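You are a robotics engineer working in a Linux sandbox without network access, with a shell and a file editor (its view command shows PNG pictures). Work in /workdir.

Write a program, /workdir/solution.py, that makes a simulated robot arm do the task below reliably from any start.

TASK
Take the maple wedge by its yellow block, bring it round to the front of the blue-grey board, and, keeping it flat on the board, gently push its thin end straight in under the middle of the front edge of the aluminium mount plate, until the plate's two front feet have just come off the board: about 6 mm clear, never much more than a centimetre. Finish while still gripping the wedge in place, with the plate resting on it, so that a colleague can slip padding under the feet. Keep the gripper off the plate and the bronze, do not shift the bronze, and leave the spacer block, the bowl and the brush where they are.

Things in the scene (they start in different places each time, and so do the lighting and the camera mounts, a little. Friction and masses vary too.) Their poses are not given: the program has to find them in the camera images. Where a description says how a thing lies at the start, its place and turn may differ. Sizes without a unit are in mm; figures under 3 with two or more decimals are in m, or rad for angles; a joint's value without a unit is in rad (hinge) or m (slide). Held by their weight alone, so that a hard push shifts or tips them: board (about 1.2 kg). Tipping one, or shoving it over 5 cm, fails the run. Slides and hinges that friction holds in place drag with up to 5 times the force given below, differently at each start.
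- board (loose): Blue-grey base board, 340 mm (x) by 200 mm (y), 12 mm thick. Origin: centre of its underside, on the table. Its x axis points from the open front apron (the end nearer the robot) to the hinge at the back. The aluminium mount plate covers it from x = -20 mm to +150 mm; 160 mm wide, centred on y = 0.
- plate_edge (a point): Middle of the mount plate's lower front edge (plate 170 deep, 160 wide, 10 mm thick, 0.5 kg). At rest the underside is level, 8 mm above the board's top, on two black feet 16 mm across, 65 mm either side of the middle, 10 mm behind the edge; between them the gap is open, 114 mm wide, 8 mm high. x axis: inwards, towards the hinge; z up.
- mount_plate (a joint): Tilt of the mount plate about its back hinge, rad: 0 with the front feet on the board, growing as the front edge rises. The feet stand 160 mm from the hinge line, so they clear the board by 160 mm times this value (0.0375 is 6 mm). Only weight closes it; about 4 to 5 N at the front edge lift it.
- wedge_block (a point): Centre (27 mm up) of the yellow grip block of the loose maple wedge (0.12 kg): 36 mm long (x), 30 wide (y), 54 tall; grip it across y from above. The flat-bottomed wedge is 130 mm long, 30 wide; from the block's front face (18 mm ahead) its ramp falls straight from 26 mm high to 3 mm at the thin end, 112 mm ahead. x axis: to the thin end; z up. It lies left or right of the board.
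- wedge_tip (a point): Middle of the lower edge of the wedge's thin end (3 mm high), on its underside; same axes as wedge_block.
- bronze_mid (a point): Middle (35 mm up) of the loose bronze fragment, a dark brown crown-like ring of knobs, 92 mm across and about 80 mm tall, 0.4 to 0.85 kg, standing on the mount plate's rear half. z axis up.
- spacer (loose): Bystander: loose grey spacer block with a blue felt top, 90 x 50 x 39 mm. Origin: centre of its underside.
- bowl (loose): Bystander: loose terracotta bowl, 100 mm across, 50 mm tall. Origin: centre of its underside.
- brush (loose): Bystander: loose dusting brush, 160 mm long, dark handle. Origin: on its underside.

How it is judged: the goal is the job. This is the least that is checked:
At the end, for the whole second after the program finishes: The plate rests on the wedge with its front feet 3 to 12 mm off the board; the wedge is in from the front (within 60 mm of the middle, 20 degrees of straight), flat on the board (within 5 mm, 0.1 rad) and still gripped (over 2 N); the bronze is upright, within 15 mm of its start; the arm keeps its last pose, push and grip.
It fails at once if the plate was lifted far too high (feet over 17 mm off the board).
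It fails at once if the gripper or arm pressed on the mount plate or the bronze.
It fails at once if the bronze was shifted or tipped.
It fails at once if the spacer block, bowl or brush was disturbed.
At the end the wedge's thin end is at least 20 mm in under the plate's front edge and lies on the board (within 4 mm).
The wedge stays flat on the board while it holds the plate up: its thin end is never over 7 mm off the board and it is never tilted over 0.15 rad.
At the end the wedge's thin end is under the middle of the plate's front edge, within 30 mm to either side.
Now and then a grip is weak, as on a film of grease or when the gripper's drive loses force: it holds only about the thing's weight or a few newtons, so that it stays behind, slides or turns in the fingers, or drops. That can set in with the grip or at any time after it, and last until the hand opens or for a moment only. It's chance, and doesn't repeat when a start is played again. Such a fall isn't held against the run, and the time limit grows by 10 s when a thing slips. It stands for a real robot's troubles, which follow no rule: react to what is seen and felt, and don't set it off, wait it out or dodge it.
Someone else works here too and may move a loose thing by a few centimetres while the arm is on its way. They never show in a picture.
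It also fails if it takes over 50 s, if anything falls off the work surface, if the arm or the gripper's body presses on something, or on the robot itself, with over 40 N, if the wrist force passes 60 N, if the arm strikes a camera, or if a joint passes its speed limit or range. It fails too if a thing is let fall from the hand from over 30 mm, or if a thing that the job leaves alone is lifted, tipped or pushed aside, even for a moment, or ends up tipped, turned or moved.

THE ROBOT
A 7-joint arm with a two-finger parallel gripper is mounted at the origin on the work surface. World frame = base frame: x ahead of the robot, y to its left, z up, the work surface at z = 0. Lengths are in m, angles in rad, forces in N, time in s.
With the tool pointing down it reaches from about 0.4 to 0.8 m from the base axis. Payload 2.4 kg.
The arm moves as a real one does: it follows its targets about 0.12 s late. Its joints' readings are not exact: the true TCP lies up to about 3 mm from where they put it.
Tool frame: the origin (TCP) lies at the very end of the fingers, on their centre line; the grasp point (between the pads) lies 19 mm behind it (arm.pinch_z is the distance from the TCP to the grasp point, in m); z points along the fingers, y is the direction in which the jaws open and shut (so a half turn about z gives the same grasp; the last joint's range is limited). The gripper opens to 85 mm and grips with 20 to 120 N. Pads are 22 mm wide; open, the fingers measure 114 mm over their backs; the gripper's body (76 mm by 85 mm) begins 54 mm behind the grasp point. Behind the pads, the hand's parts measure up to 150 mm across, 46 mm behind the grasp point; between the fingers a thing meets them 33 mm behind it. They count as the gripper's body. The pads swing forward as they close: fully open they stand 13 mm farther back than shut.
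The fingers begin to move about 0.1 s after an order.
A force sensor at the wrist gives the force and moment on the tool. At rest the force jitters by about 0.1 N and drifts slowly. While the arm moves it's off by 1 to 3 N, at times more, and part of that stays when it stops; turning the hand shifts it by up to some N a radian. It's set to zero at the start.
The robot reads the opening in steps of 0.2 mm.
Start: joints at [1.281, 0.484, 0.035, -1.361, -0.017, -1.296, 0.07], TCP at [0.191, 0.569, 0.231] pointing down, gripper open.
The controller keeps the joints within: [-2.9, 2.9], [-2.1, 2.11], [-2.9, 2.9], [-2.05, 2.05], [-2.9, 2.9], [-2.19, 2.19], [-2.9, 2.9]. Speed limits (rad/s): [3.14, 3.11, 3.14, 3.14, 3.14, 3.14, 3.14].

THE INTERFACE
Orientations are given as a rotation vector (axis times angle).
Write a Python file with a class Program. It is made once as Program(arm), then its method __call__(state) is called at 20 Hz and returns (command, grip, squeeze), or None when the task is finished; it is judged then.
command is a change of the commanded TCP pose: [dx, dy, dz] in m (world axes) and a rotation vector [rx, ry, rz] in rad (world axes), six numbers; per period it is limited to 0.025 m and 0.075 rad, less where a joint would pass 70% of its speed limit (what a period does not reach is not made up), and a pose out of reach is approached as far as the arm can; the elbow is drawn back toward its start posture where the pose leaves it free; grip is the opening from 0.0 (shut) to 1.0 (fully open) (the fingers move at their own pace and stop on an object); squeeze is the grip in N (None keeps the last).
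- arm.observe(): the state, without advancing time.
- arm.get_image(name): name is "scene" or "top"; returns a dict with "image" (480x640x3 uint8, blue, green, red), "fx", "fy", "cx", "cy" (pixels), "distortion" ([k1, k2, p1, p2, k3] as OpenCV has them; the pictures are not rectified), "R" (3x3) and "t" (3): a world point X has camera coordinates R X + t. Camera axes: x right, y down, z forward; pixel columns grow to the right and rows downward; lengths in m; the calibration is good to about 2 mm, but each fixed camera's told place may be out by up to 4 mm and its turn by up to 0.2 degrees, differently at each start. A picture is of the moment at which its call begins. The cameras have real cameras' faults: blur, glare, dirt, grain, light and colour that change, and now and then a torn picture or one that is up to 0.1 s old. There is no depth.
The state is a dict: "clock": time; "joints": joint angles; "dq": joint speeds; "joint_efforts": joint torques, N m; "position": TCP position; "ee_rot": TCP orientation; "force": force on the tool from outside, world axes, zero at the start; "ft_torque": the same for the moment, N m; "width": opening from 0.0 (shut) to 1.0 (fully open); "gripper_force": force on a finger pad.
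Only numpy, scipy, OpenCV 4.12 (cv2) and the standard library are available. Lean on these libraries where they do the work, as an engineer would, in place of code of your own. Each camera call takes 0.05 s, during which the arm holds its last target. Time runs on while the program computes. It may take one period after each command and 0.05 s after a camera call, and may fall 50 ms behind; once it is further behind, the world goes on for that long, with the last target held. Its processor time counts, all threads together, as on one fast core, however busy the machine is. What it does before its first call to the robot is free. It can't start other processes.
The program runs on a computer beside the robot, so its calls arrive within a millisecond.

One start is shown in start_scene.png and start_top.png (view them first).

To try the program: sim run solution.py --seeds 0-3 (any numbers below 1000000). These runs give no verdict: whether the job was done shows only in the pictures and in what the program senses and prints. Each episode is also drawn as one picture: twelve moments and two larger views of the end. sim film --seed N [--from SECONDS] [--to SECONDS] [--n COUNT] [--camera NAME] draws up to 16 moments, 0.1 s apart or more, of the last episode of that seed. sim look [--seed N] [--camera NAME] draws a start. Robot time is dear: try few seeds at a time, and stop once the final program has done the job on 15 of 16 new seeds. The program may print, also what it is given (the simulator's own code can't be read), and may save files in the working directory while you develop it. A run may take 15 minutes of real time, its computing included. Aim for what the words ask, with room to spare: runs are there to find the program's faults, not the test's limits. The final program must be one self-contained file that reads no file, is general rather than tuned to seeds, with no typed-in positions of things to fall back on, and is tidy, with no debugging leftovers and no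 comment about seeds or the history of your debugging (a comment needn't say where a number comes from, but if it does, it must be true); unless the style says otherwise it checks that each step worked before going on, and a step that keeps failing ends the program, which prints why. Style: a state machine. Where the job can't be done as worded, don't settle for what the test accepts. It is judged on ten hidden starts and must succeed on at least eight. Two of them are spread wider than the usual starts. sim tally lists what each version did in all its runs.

View /workdir/start_scene.png

View /workdir/start_top.png

```bash
cd /workdir; ls -la; sim --help; sim run --help; nproc; python3 -c "import cv2,scipy,numpy;print(cv2.__version__,scipy.__version__,numpy.__version__)"
```

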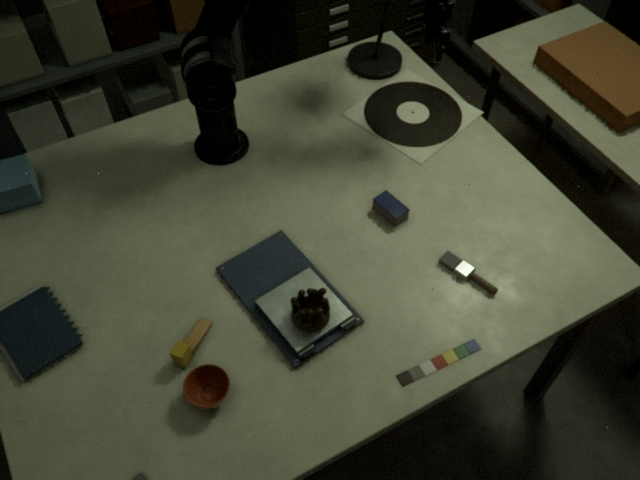

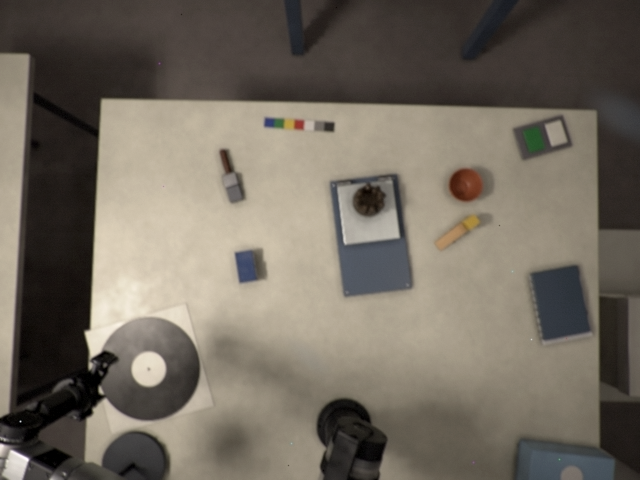

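```text
total 760
drwxr-xr-x  3 agent agent   4096 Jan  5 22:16 .
drwxr-xr-x 23 root  root    4096 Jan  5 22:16 ..
drwxr-xr-x  2 agent agent   4096 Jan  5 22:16 pics
-rw-r--r--  1 agent agent 420837 Jan  1  1970 start_scene.png
-rw-r--r--  1 agent agent 342539 Jan  1  1970 start_top.png
usage: sim [-h] {run,look,film,tally} ...

positional arguments:
  {run,look,film,tally}

options:
  -h, --help            show this help message and exit
usage: sim run [-h] [--seeds SEEDS] [--film] program

positional arguments:
  program

options:
  -h, --help     show this help message and exit
  --seeds SEEDS
  --film
4
4.12.0 1.16.1 2.3.5
```

```bash
cd /workdir; mkdir -p data; cat > cap.py <<'E'
import pickle, time, numpy as np, os
class Program:
    def __init__(s, arm):
        s.arm=arm
    def __call__(s, st):
        d={n:[s.arm.get_image(n) for _ in range(4)] for n in ("top","scene")}
        k=int(abs(d['top'][0]['t'][0])*1e7)
        pickle.dump(d,open(f"/workdir/data/c_{k}.pkl","wb"))
        print(k, st, s.arm.pinch_z, [a for a in dir(s.arm) if a[0]!='_'])
        for n in d: print({a:b for a,b in d[n][0].items() if a!='image'})
        return None
E
time sim run cap.py --seeds 0-1; sim look --help; sim film --help; ls data pics
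```

```text
seed 0: ran (1.7 s)
  peaks (forces smoothed over 0.04 s; joint_speed as a share of its limit): {'wrist_N': 0.02, 'joint_speed': 0.0}
  printed:
    579948 {'clock': 0.0, 'joints': array([ 1.28069684,  0.48451732,  0.03537373, -1.36186376, -0.01701039,
           -1.29650871,  0.07010585]), 'dq': array([-0.00337725, -0.00181237, -0.00305917,  0.00034009,  0.00192995,
            0.00385279,  0.00031019]), 'joint_efforts': array([-1.01764735e-02, -3.93569222e+01, -1.51944803e+00,  1.42478415e+01,
           -6.20598638e-01,  2.95037442e-03,  1.00328851e-02]), 'position': array([0.1907195 , 0.56846757, 0.23090537]), 'ee_rot': array([ 2.54989669e+00,  1.83415213e+00, -1.31355406e-03]), 'force': array([0., 0., 0.]), 'ft_torque': array([-0.00139303, -0.00090106, -0.00209534]), 'gripper_force': 0.0, 'width': 1.0} 0.0187 ['PlanningError', 'get_image', 'observe', 'pinch_z']
    {'fx': 434.88, 'fy': 434.32, 'cx': 322.87, 'cy': 239.47, 'distortion': array([-5.412e-02,  6.110e-02, -9.800e-04, -9.000e-05, -2.060e-02]), 'R': array([[-0.00593223, -0.9999801 ,  0.00214714],
           [-0.99738199,  0.00576204, -0.07208302],
           [ 0.07206922, -0.00256913, -0.99739632]]), 't': array([0.05799484, 0.54109822, 1.21045606])}
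    {'fx': 608.4, 'fy': 608.4, 'cx': 325.6333333333334, 'cy': 259.5, 'distortion': array([-0.0055,  0.    ,  0.    ,  0.    ,  0.    ]), 'R': array([[ 0.51200884,  0.85897689,  0.00237488],
           [ 0.6993425 , -0.41524731, -0.58179871],
           [-0.49876549,  0.29954694, -0.81332934]]), 't': array([-0.33008237, -0.30162074,  1.78607316])}
seed 1: ran (1.7 s)
  peaks (forces smoothed over 0.04 s; joint_speed as a share of its limit): {'wrist_N': 0.02, 'joint_speed': 0.0}
  printed:
    781666 {'clock': 0.0, 'joints': array([ 1.28070067,  0.48452083,  0.03536839, -1.36186757, -0.01700931,
           -1.29649858,  0.07009828]), 'dq': array([-0.00287019, -0.00052462,  0.00355641,  0.00333983,  0.00236521,
            0.00122076,  0.00130361]), 'joint_efforts': array([-8.71824837e-03, -3.93460716e+01, -1.51423176e+00,  1.42607579e+01,
           -6.10933079e-01,  7.11775719e-03,  9.86299418e-03]), 'position': array([0.19072   , 0.56846849, 0.23090197]), 'ee_rot': array([ 2.54989139e+00,  1.83416076e+00, -1.30896791e-03]), 'force': array([0., 0., 0.]), 'ft_torque': array([ 0.0020677 , -0.00473081,  0.00139966]), 'gripper_force': 0.0, 'width': 1.0} 0.0187 ['PlanningError', 'get_image', 'observe', 'pinch_z']
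    {'fx': 434.88, 'fy': 434.32, 'cx': 322.87, 'cy': 239.47, 'distortion': array([-5.412e-02,  6.110e-02, -9.800e-04, -9.000e-05, -2.060e-02]), 'R': array([[-2.02092187e-02, -9.99795045e-01, -1.20630639e-03],
           [-9.96478884e-01,  2.02403584e-02, -8.13643741e-02],
           [ 8.13721141e-02, -4.42251577e-04, -9.96683693e-01]]), 't': array([0.07816667, 0.53808048, 1.22903226])}
    {'fx': 608.4, 'fy': 608.4, 'cx': 325.6333333333334, 'cy': 259.5, 'distortion': array([-0.0055,  0.    ,  0.    ,  0.    ,  0.    ]), 'R': array([[ 0.53298321,  0.84610351,  0.00614338],
           [ 0.67906733, -0.42340865, -0.59966047],
           [-0.50477367,  0.32378073, -0.80023096]]), 't': array([-0.34859297, -0.28859008,  1.76501848])}
2 run
usage: sim look [-h] [--seed SEED] [--camera CAMERA]

options:
  -h, --help       show this help message and exit
  --seed SEED
  --camera CAMERA
usage: sim film [-h] [--seed SEED] [--from START] [--to STOP] [--n N]
                [--camera CAMERA]

options:
  -h, --help       show this help message and exit
  --seed SEED
  --from START
  --to STOP
  --n N
  --camera CAMERA
data:
c_579948.pkl
c_781666.pkl

pics:

real	0m4.765s
user	0m0.022s
sys	0m0.006s
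```

```bash
cd /workdir; sed -i 's/^        print(k, st.*/        print(k)/; /for n in d: print/d' cap.py; sim run cap.py --seeds 2-19 > cap.log; cat > ren.py <<'E'
import re,os,sys
t=open(sys.argv[1]).read()
for s,k in re.findall(r'seed (\d+): ran.*?printed:\s+(\d+)',t,re.S):
    os.rename(f'data/c_{k}.pkl',f'data/s{s}.pkl')
E
python3 ren.py cap.log; mv data/c_579948.pkl data/s0.pkl; mv data/c_781666.pkl data/s1.pkl; ls data pics; tail -5 cap.log
python3 - <<'E'
import pickle,numpy as np,cv2
for n in('top','scene'):
  for p in range(2):
    ims=[pickle.load(open(f'data/s{s}.pkl','rb'))[n][0]['image'] for s in range(1+9*p,10+9*p)]
    cv2.imwrite(f'pics/m_{n}{p}.png',np.vstack([np.hstack(ims[i*3:i*3+3]) for i in range(3)]))
E
```

View /workdir/pics/m_top0.png

View /workdir/pics/m_scene0.png

View /workdir/pics/m_top1.png

```text
data:
s0.pkl
s1.pkl
s10.pkl
s11.pkl
s12.pkl
s13.pkl
s14.pkl
s15.pkl
s16.pkl
s17.pkl
s18.pkl
s19.pkl
s2.pkl
s3.pkl
s4.pkl
s5.pkl
s6.pkl
s7.pkl
s8.pkl
s9.pkl

pics:
seed 19: ran (1.7 s)
  peaks (forces smoothed over 0.04 s; joint_speed as a share of its limit): {'wrist_N': 0.02, 'joint_speed': 0.0}
  printed:
    531417
18 run
```

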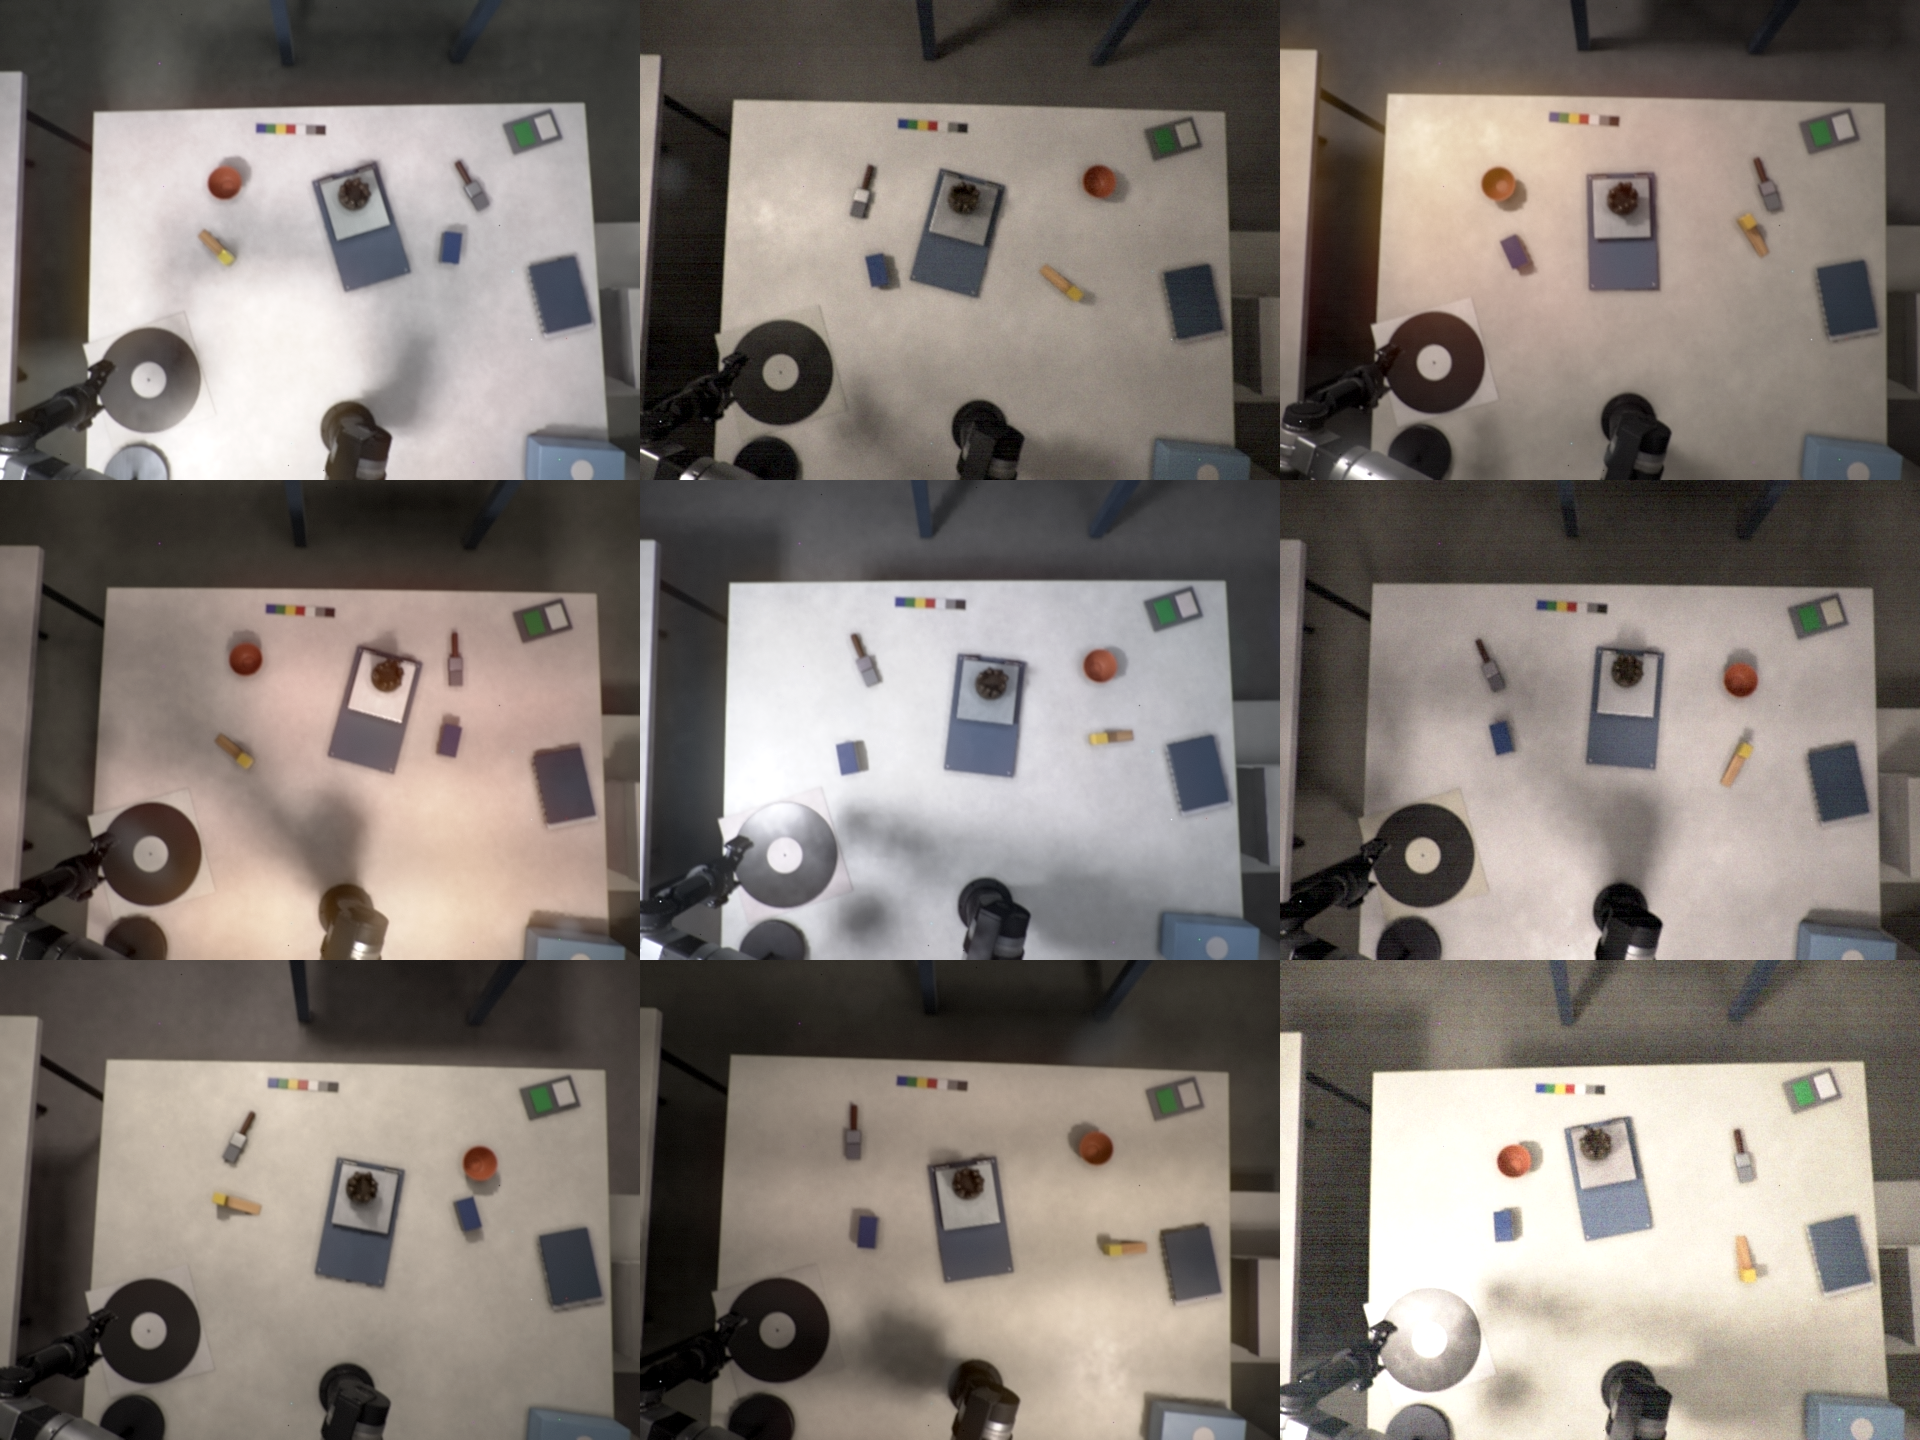

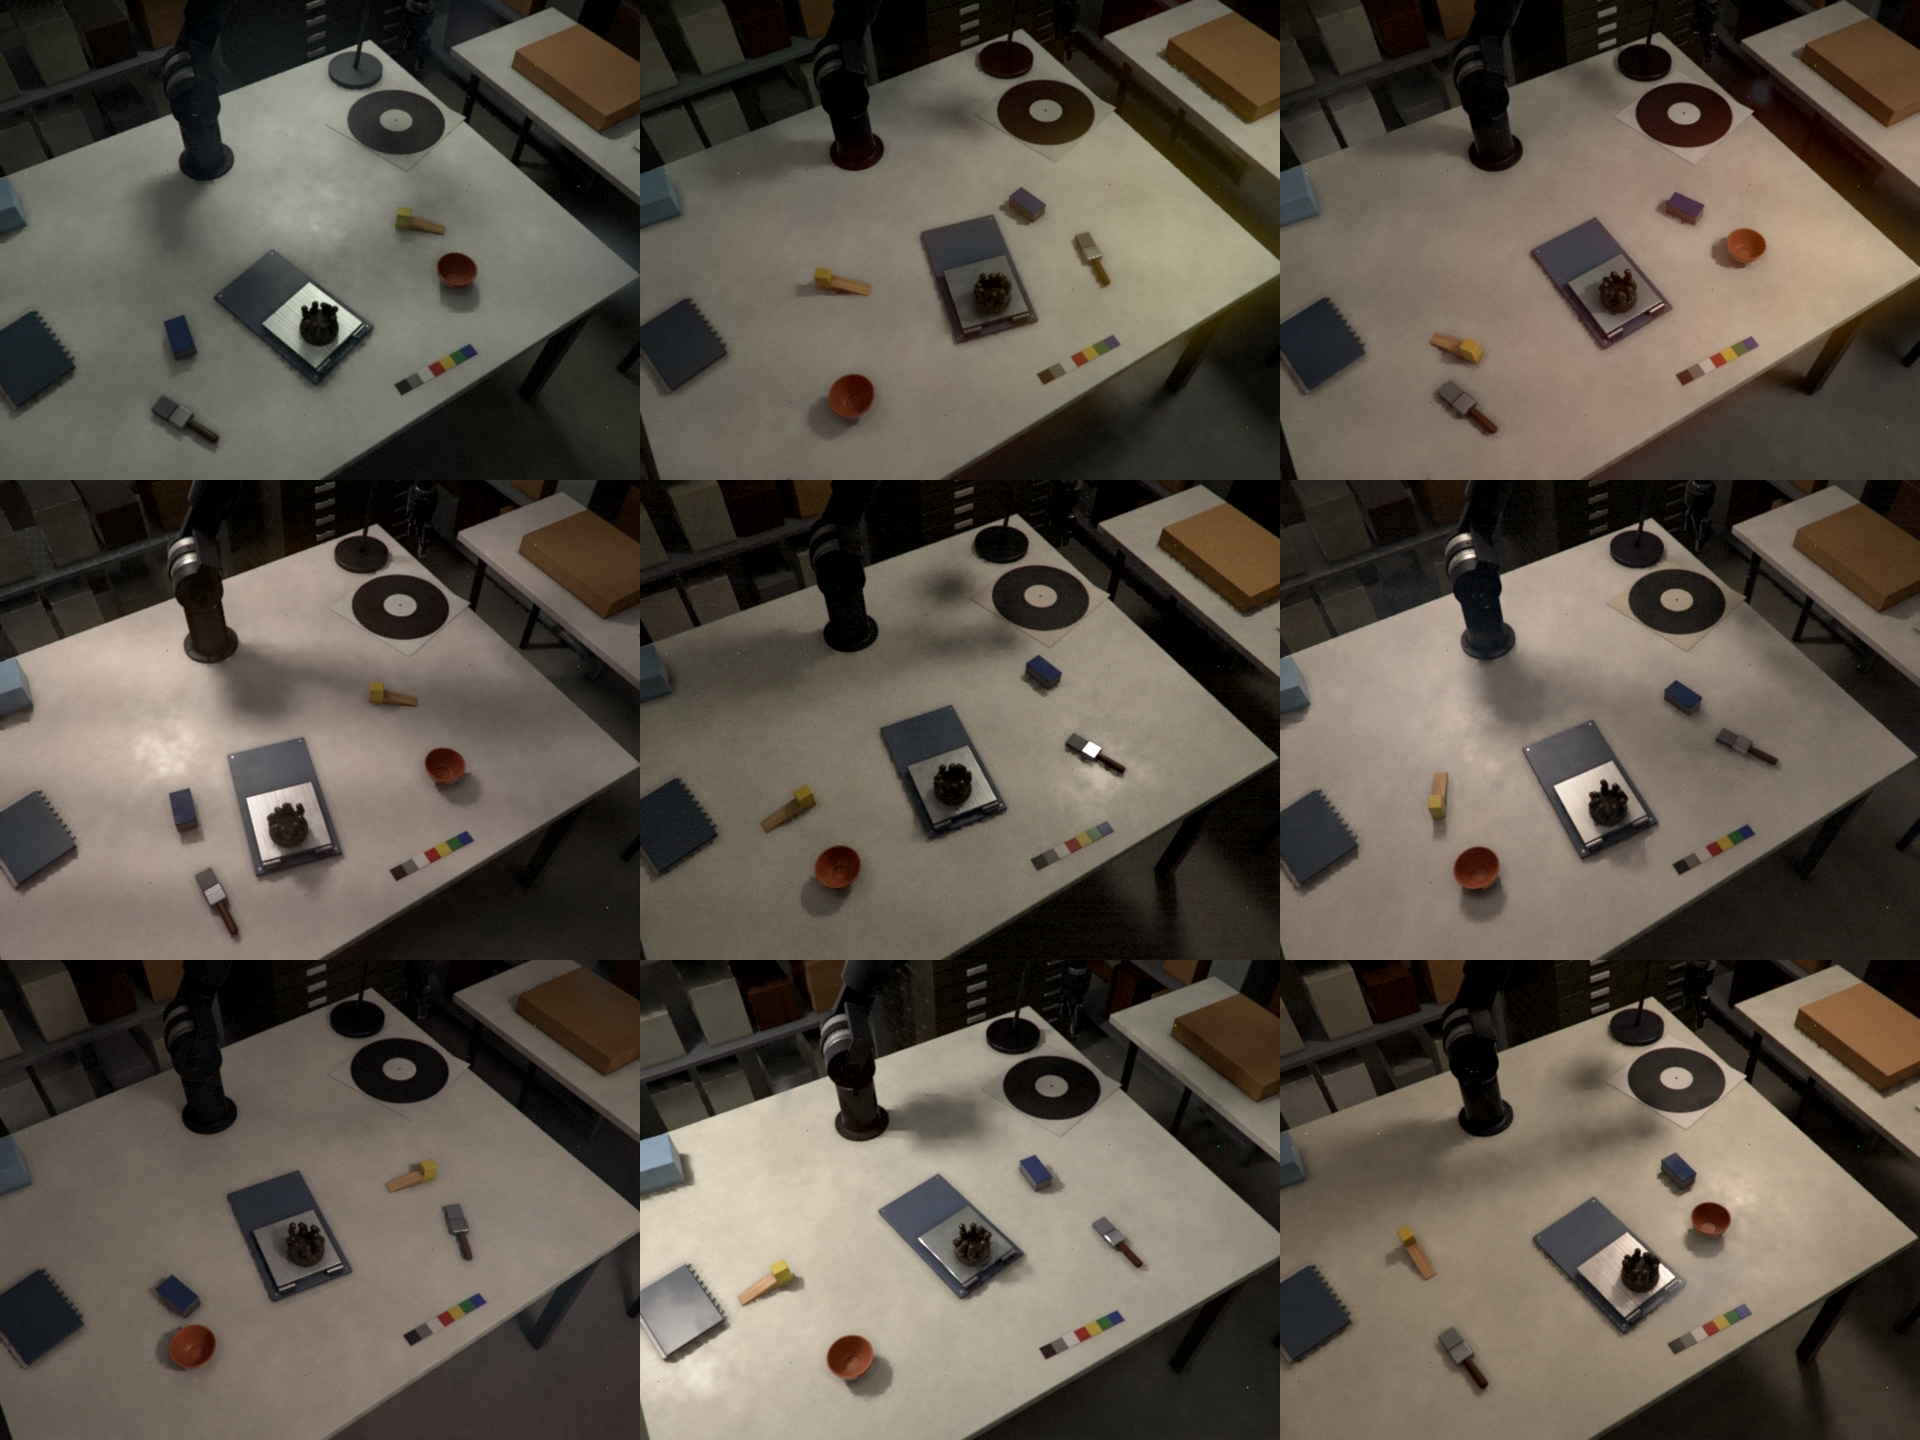

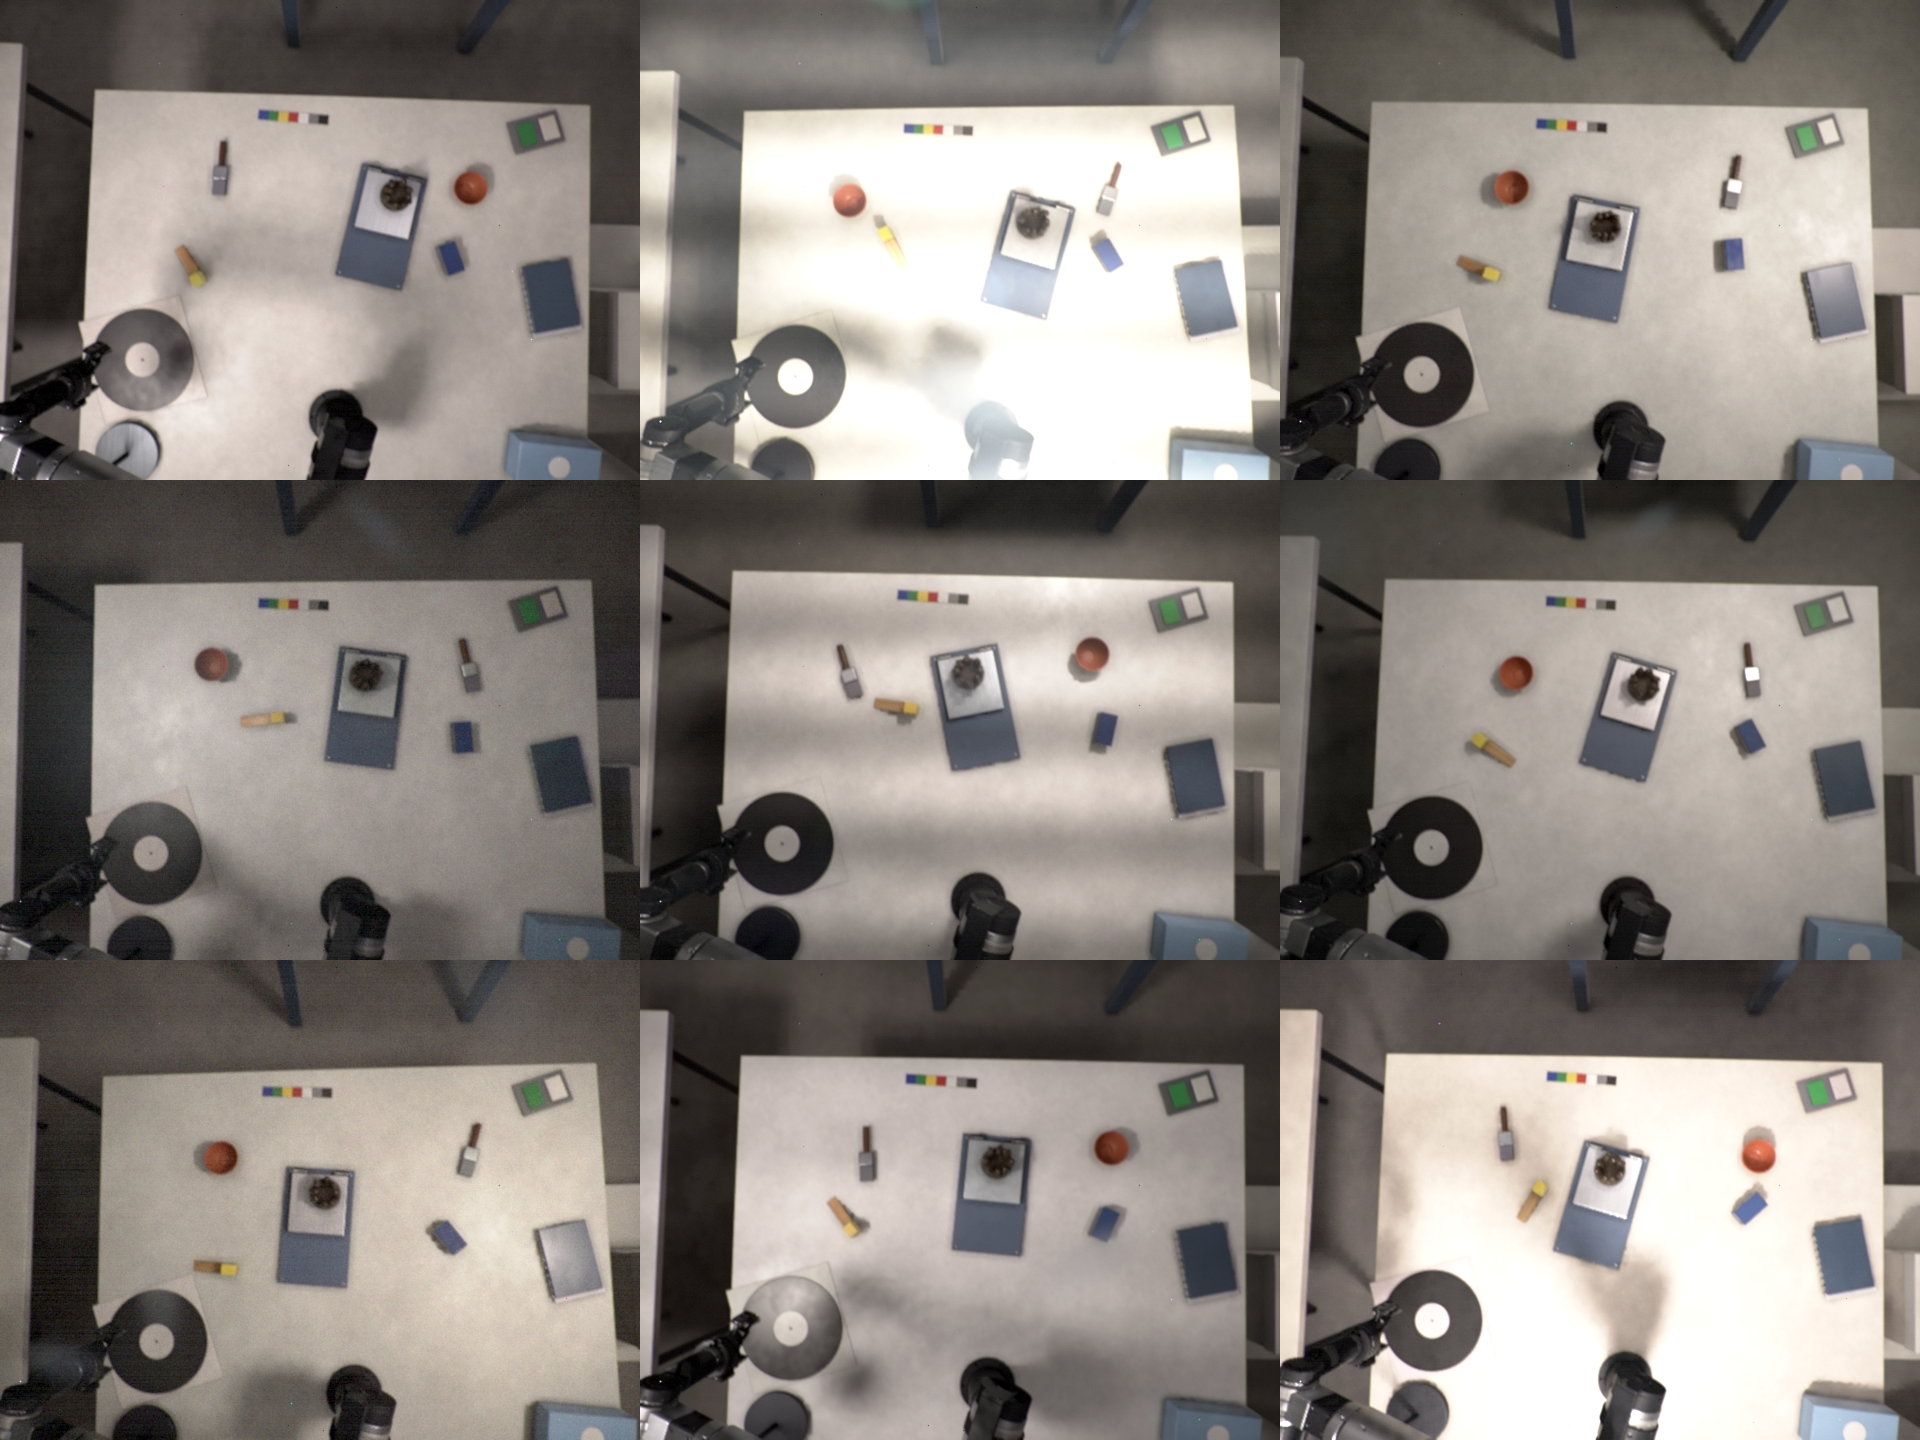

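```bash
cd /workdir; mkdir -p v; cat > probe.py <<'E'
import pickle, numpy as np
from scipy.spatial.transform import Rotation as Ro
def down(y): return Ro.from_euler('z',y)*Ro.from_euler('x',np.pi)
class Program:
    def __init__(s, arm):
        s.arm=arm; s.g=s.run(); s.log=[]; s.ims=[]
    def __call__(s, st):
        s.st=st; s.log.append(dict(st,cmd=getattr(s,'p',np.zeros(3)).copy()))
        return next(s.g,None)
    def go(s,p,R,T):
        n=int(T*20); p0=s.p.copy(); rv=(R*s.R.inv()).as_rotvec(); u0=0
        for i in range(1,n+1):
            u=(1-np.cos(np.pi*i/n))/2
            d=(np.array(p)-p0)*(u-u0); s.p=s.p+d
            yield np.r_[d,rv*(u-u0)],1.0,None
            u0=u
        s.R=R
        for i in range(12): yield np.zeros(6),1.0,None
        print(np.round(p,4),s.st['position'].round(4),(Ro.from_rotvec(s.st['ee_rot'])*R.inv()).as_rotvec().round(3),s.st['joints'].round(2),s.st['force'].round(2))
        s.ims.append({n:s.arm.get_image(n) for n in('top','scene')})
    def run(s):
        s.p=s.st['position'].copy(); s.R=Ro.from_rotvec(s.st['ee_rot'])
        yield from s.go([.5,.33,.14],down(0),2)
        yield from s.go([.5,-.33,.14],down(-2),3)
        yield from s.go([.45,-.03,.14],down(0),2.5)
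        yield from s.go([.45,-.03,.04],down(0),1)
        for x in(.40,.37,.34,.31,.28):
            yield from s.go([x,-.03,.04],down(0),.8)
        pickle.dump((s.log,s.ims),open('/workdir/data/probe.pkl','wb'))
E
sim run probe.py --seeds 0
python3 - <<'E'
import pickle,numpy as np,cv2
log,ims=pickle.load(open('data/probe.pkl','rb'))
cv2.imwrite('v/p.png',np.vstack([np.hstack([ims[i][n]['image'] for i in(0,1,4)]) for n in('top','scene')]))
r=[]
for s,ct,cs,bt,bs in[(0,(458,232),(190,343),(370,235),(290,298)),(1,(217,247),(420,222),(360,225),(295,315)),(8,(482,288),(126,322),(330,258),(310,275))]:
    d=pickle.load(open(f'data/s{s}.pkl','rb'));row=[]
    for n,c,h in(('top',ct,40),('scene',cs,40),('top',bt,80),('scene',bs,80)):
        im=np.mean([f['image'] for f in d[n]],0).astype('uint8')
        row.append(cv2.resize(im[c[1]-h:c[1]+h,c[0]-h:c[0]+h],(480,480),interpolation=cv2.INTER_CUBIC))
    r.append(np.hstack(row))
cv2.imwrite('v/z.png',np.vstack(r))
E
```

View /workdir/v/p.png

View /workdir/v/z.png

```text
seed 0: ran (20.1 s)
  peaks (forces smoothed over 0.04 s; joint_speed as a share of its limit): {'wrist_N': 0.63, 'joint_speed': 0.61}
  printed:
    [0.5  0.33 0.14] [0.5001 0.3307 0.1404] [ 0.    -0.001  0.   ] [ 0.75  0.61 -0.17 -1.43  0.11 -1.11  0.57] [ 5.84 -6.18 -0.15]
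    [ 0.5  -0.33  0.14] [ 0.5003 -0.3295  0.1404] [-0.001  0.     0.   ] [-0.33  0.64 -0.3  -1.4   0.2  -1.12  1.34] [ -3.57 -14.38  -0.13]
    [ 0.45 -0.03  0.14] [ 0.4501 -0.0297  0.1403] [-0.    -0.001  0.   ] [-0.05  0.26  0.07 -1.93 -0.02 -0.95  0.03] [ 5.86 -6.35 -0.01]
    [ 0.45 -0.03  0.04] [ 0.45   -0.0297  0.0404] [-0.    -0.001 -0.   ] [ 0.03  0.44 -0.02 -2.    0.01 -0.7  -0.  ] [ 5.91 -6.18 -0.05]
    [ 0.4  -0.03  0.04] [ 0.4004 -0.0294  0.0404] [ 0.    -0.001  0.001] [ 0.33  0.47 -0.38 -2.04  0.27 -0.68 -0.23] [ 6.08 -6.1  -0.01]
    [ 0.37 -0.03  0.04] [ 0.3701 -0.0299  0.0403] [-0.    -0.001 -0.001] [ 0.6   0.58 -0.72 -2.05  0.58 -0.72 -0.49] [ 6.1  -6.13 -0.04]
    [ 0.34 -0.03  0.04] [ 0.3404 -0.0292  0.0405] [ 0.001 -0.002  0.001] [ 0.84  0.94 -1.18 -2.05  1.1  -1.   -0.94] [ 5.98 -6.32 -0.06]
    [ 0.31 -0.03  0.04] [ 0.3269 -0.0317  0.0439] [ 0.003  0.015 -0.004] [ 0.83  1.41 -1.53 -2.05  1.43 -1.47 -1.21] [ 6.07 -6.31 -0.21]
    [ 0.28 -0.03  0.04] [ 0.3198 -0.0342  0.049 ] [ 0.004  0.034 -0.004] [ 0.82  1.41 -1.54 -2.05  1.41 -1.49 -1.21] [ 6.17 -6.27 -0.35]
seed 0 drawn, picture: /workdir/pics/film_21_0.png
1 run
```

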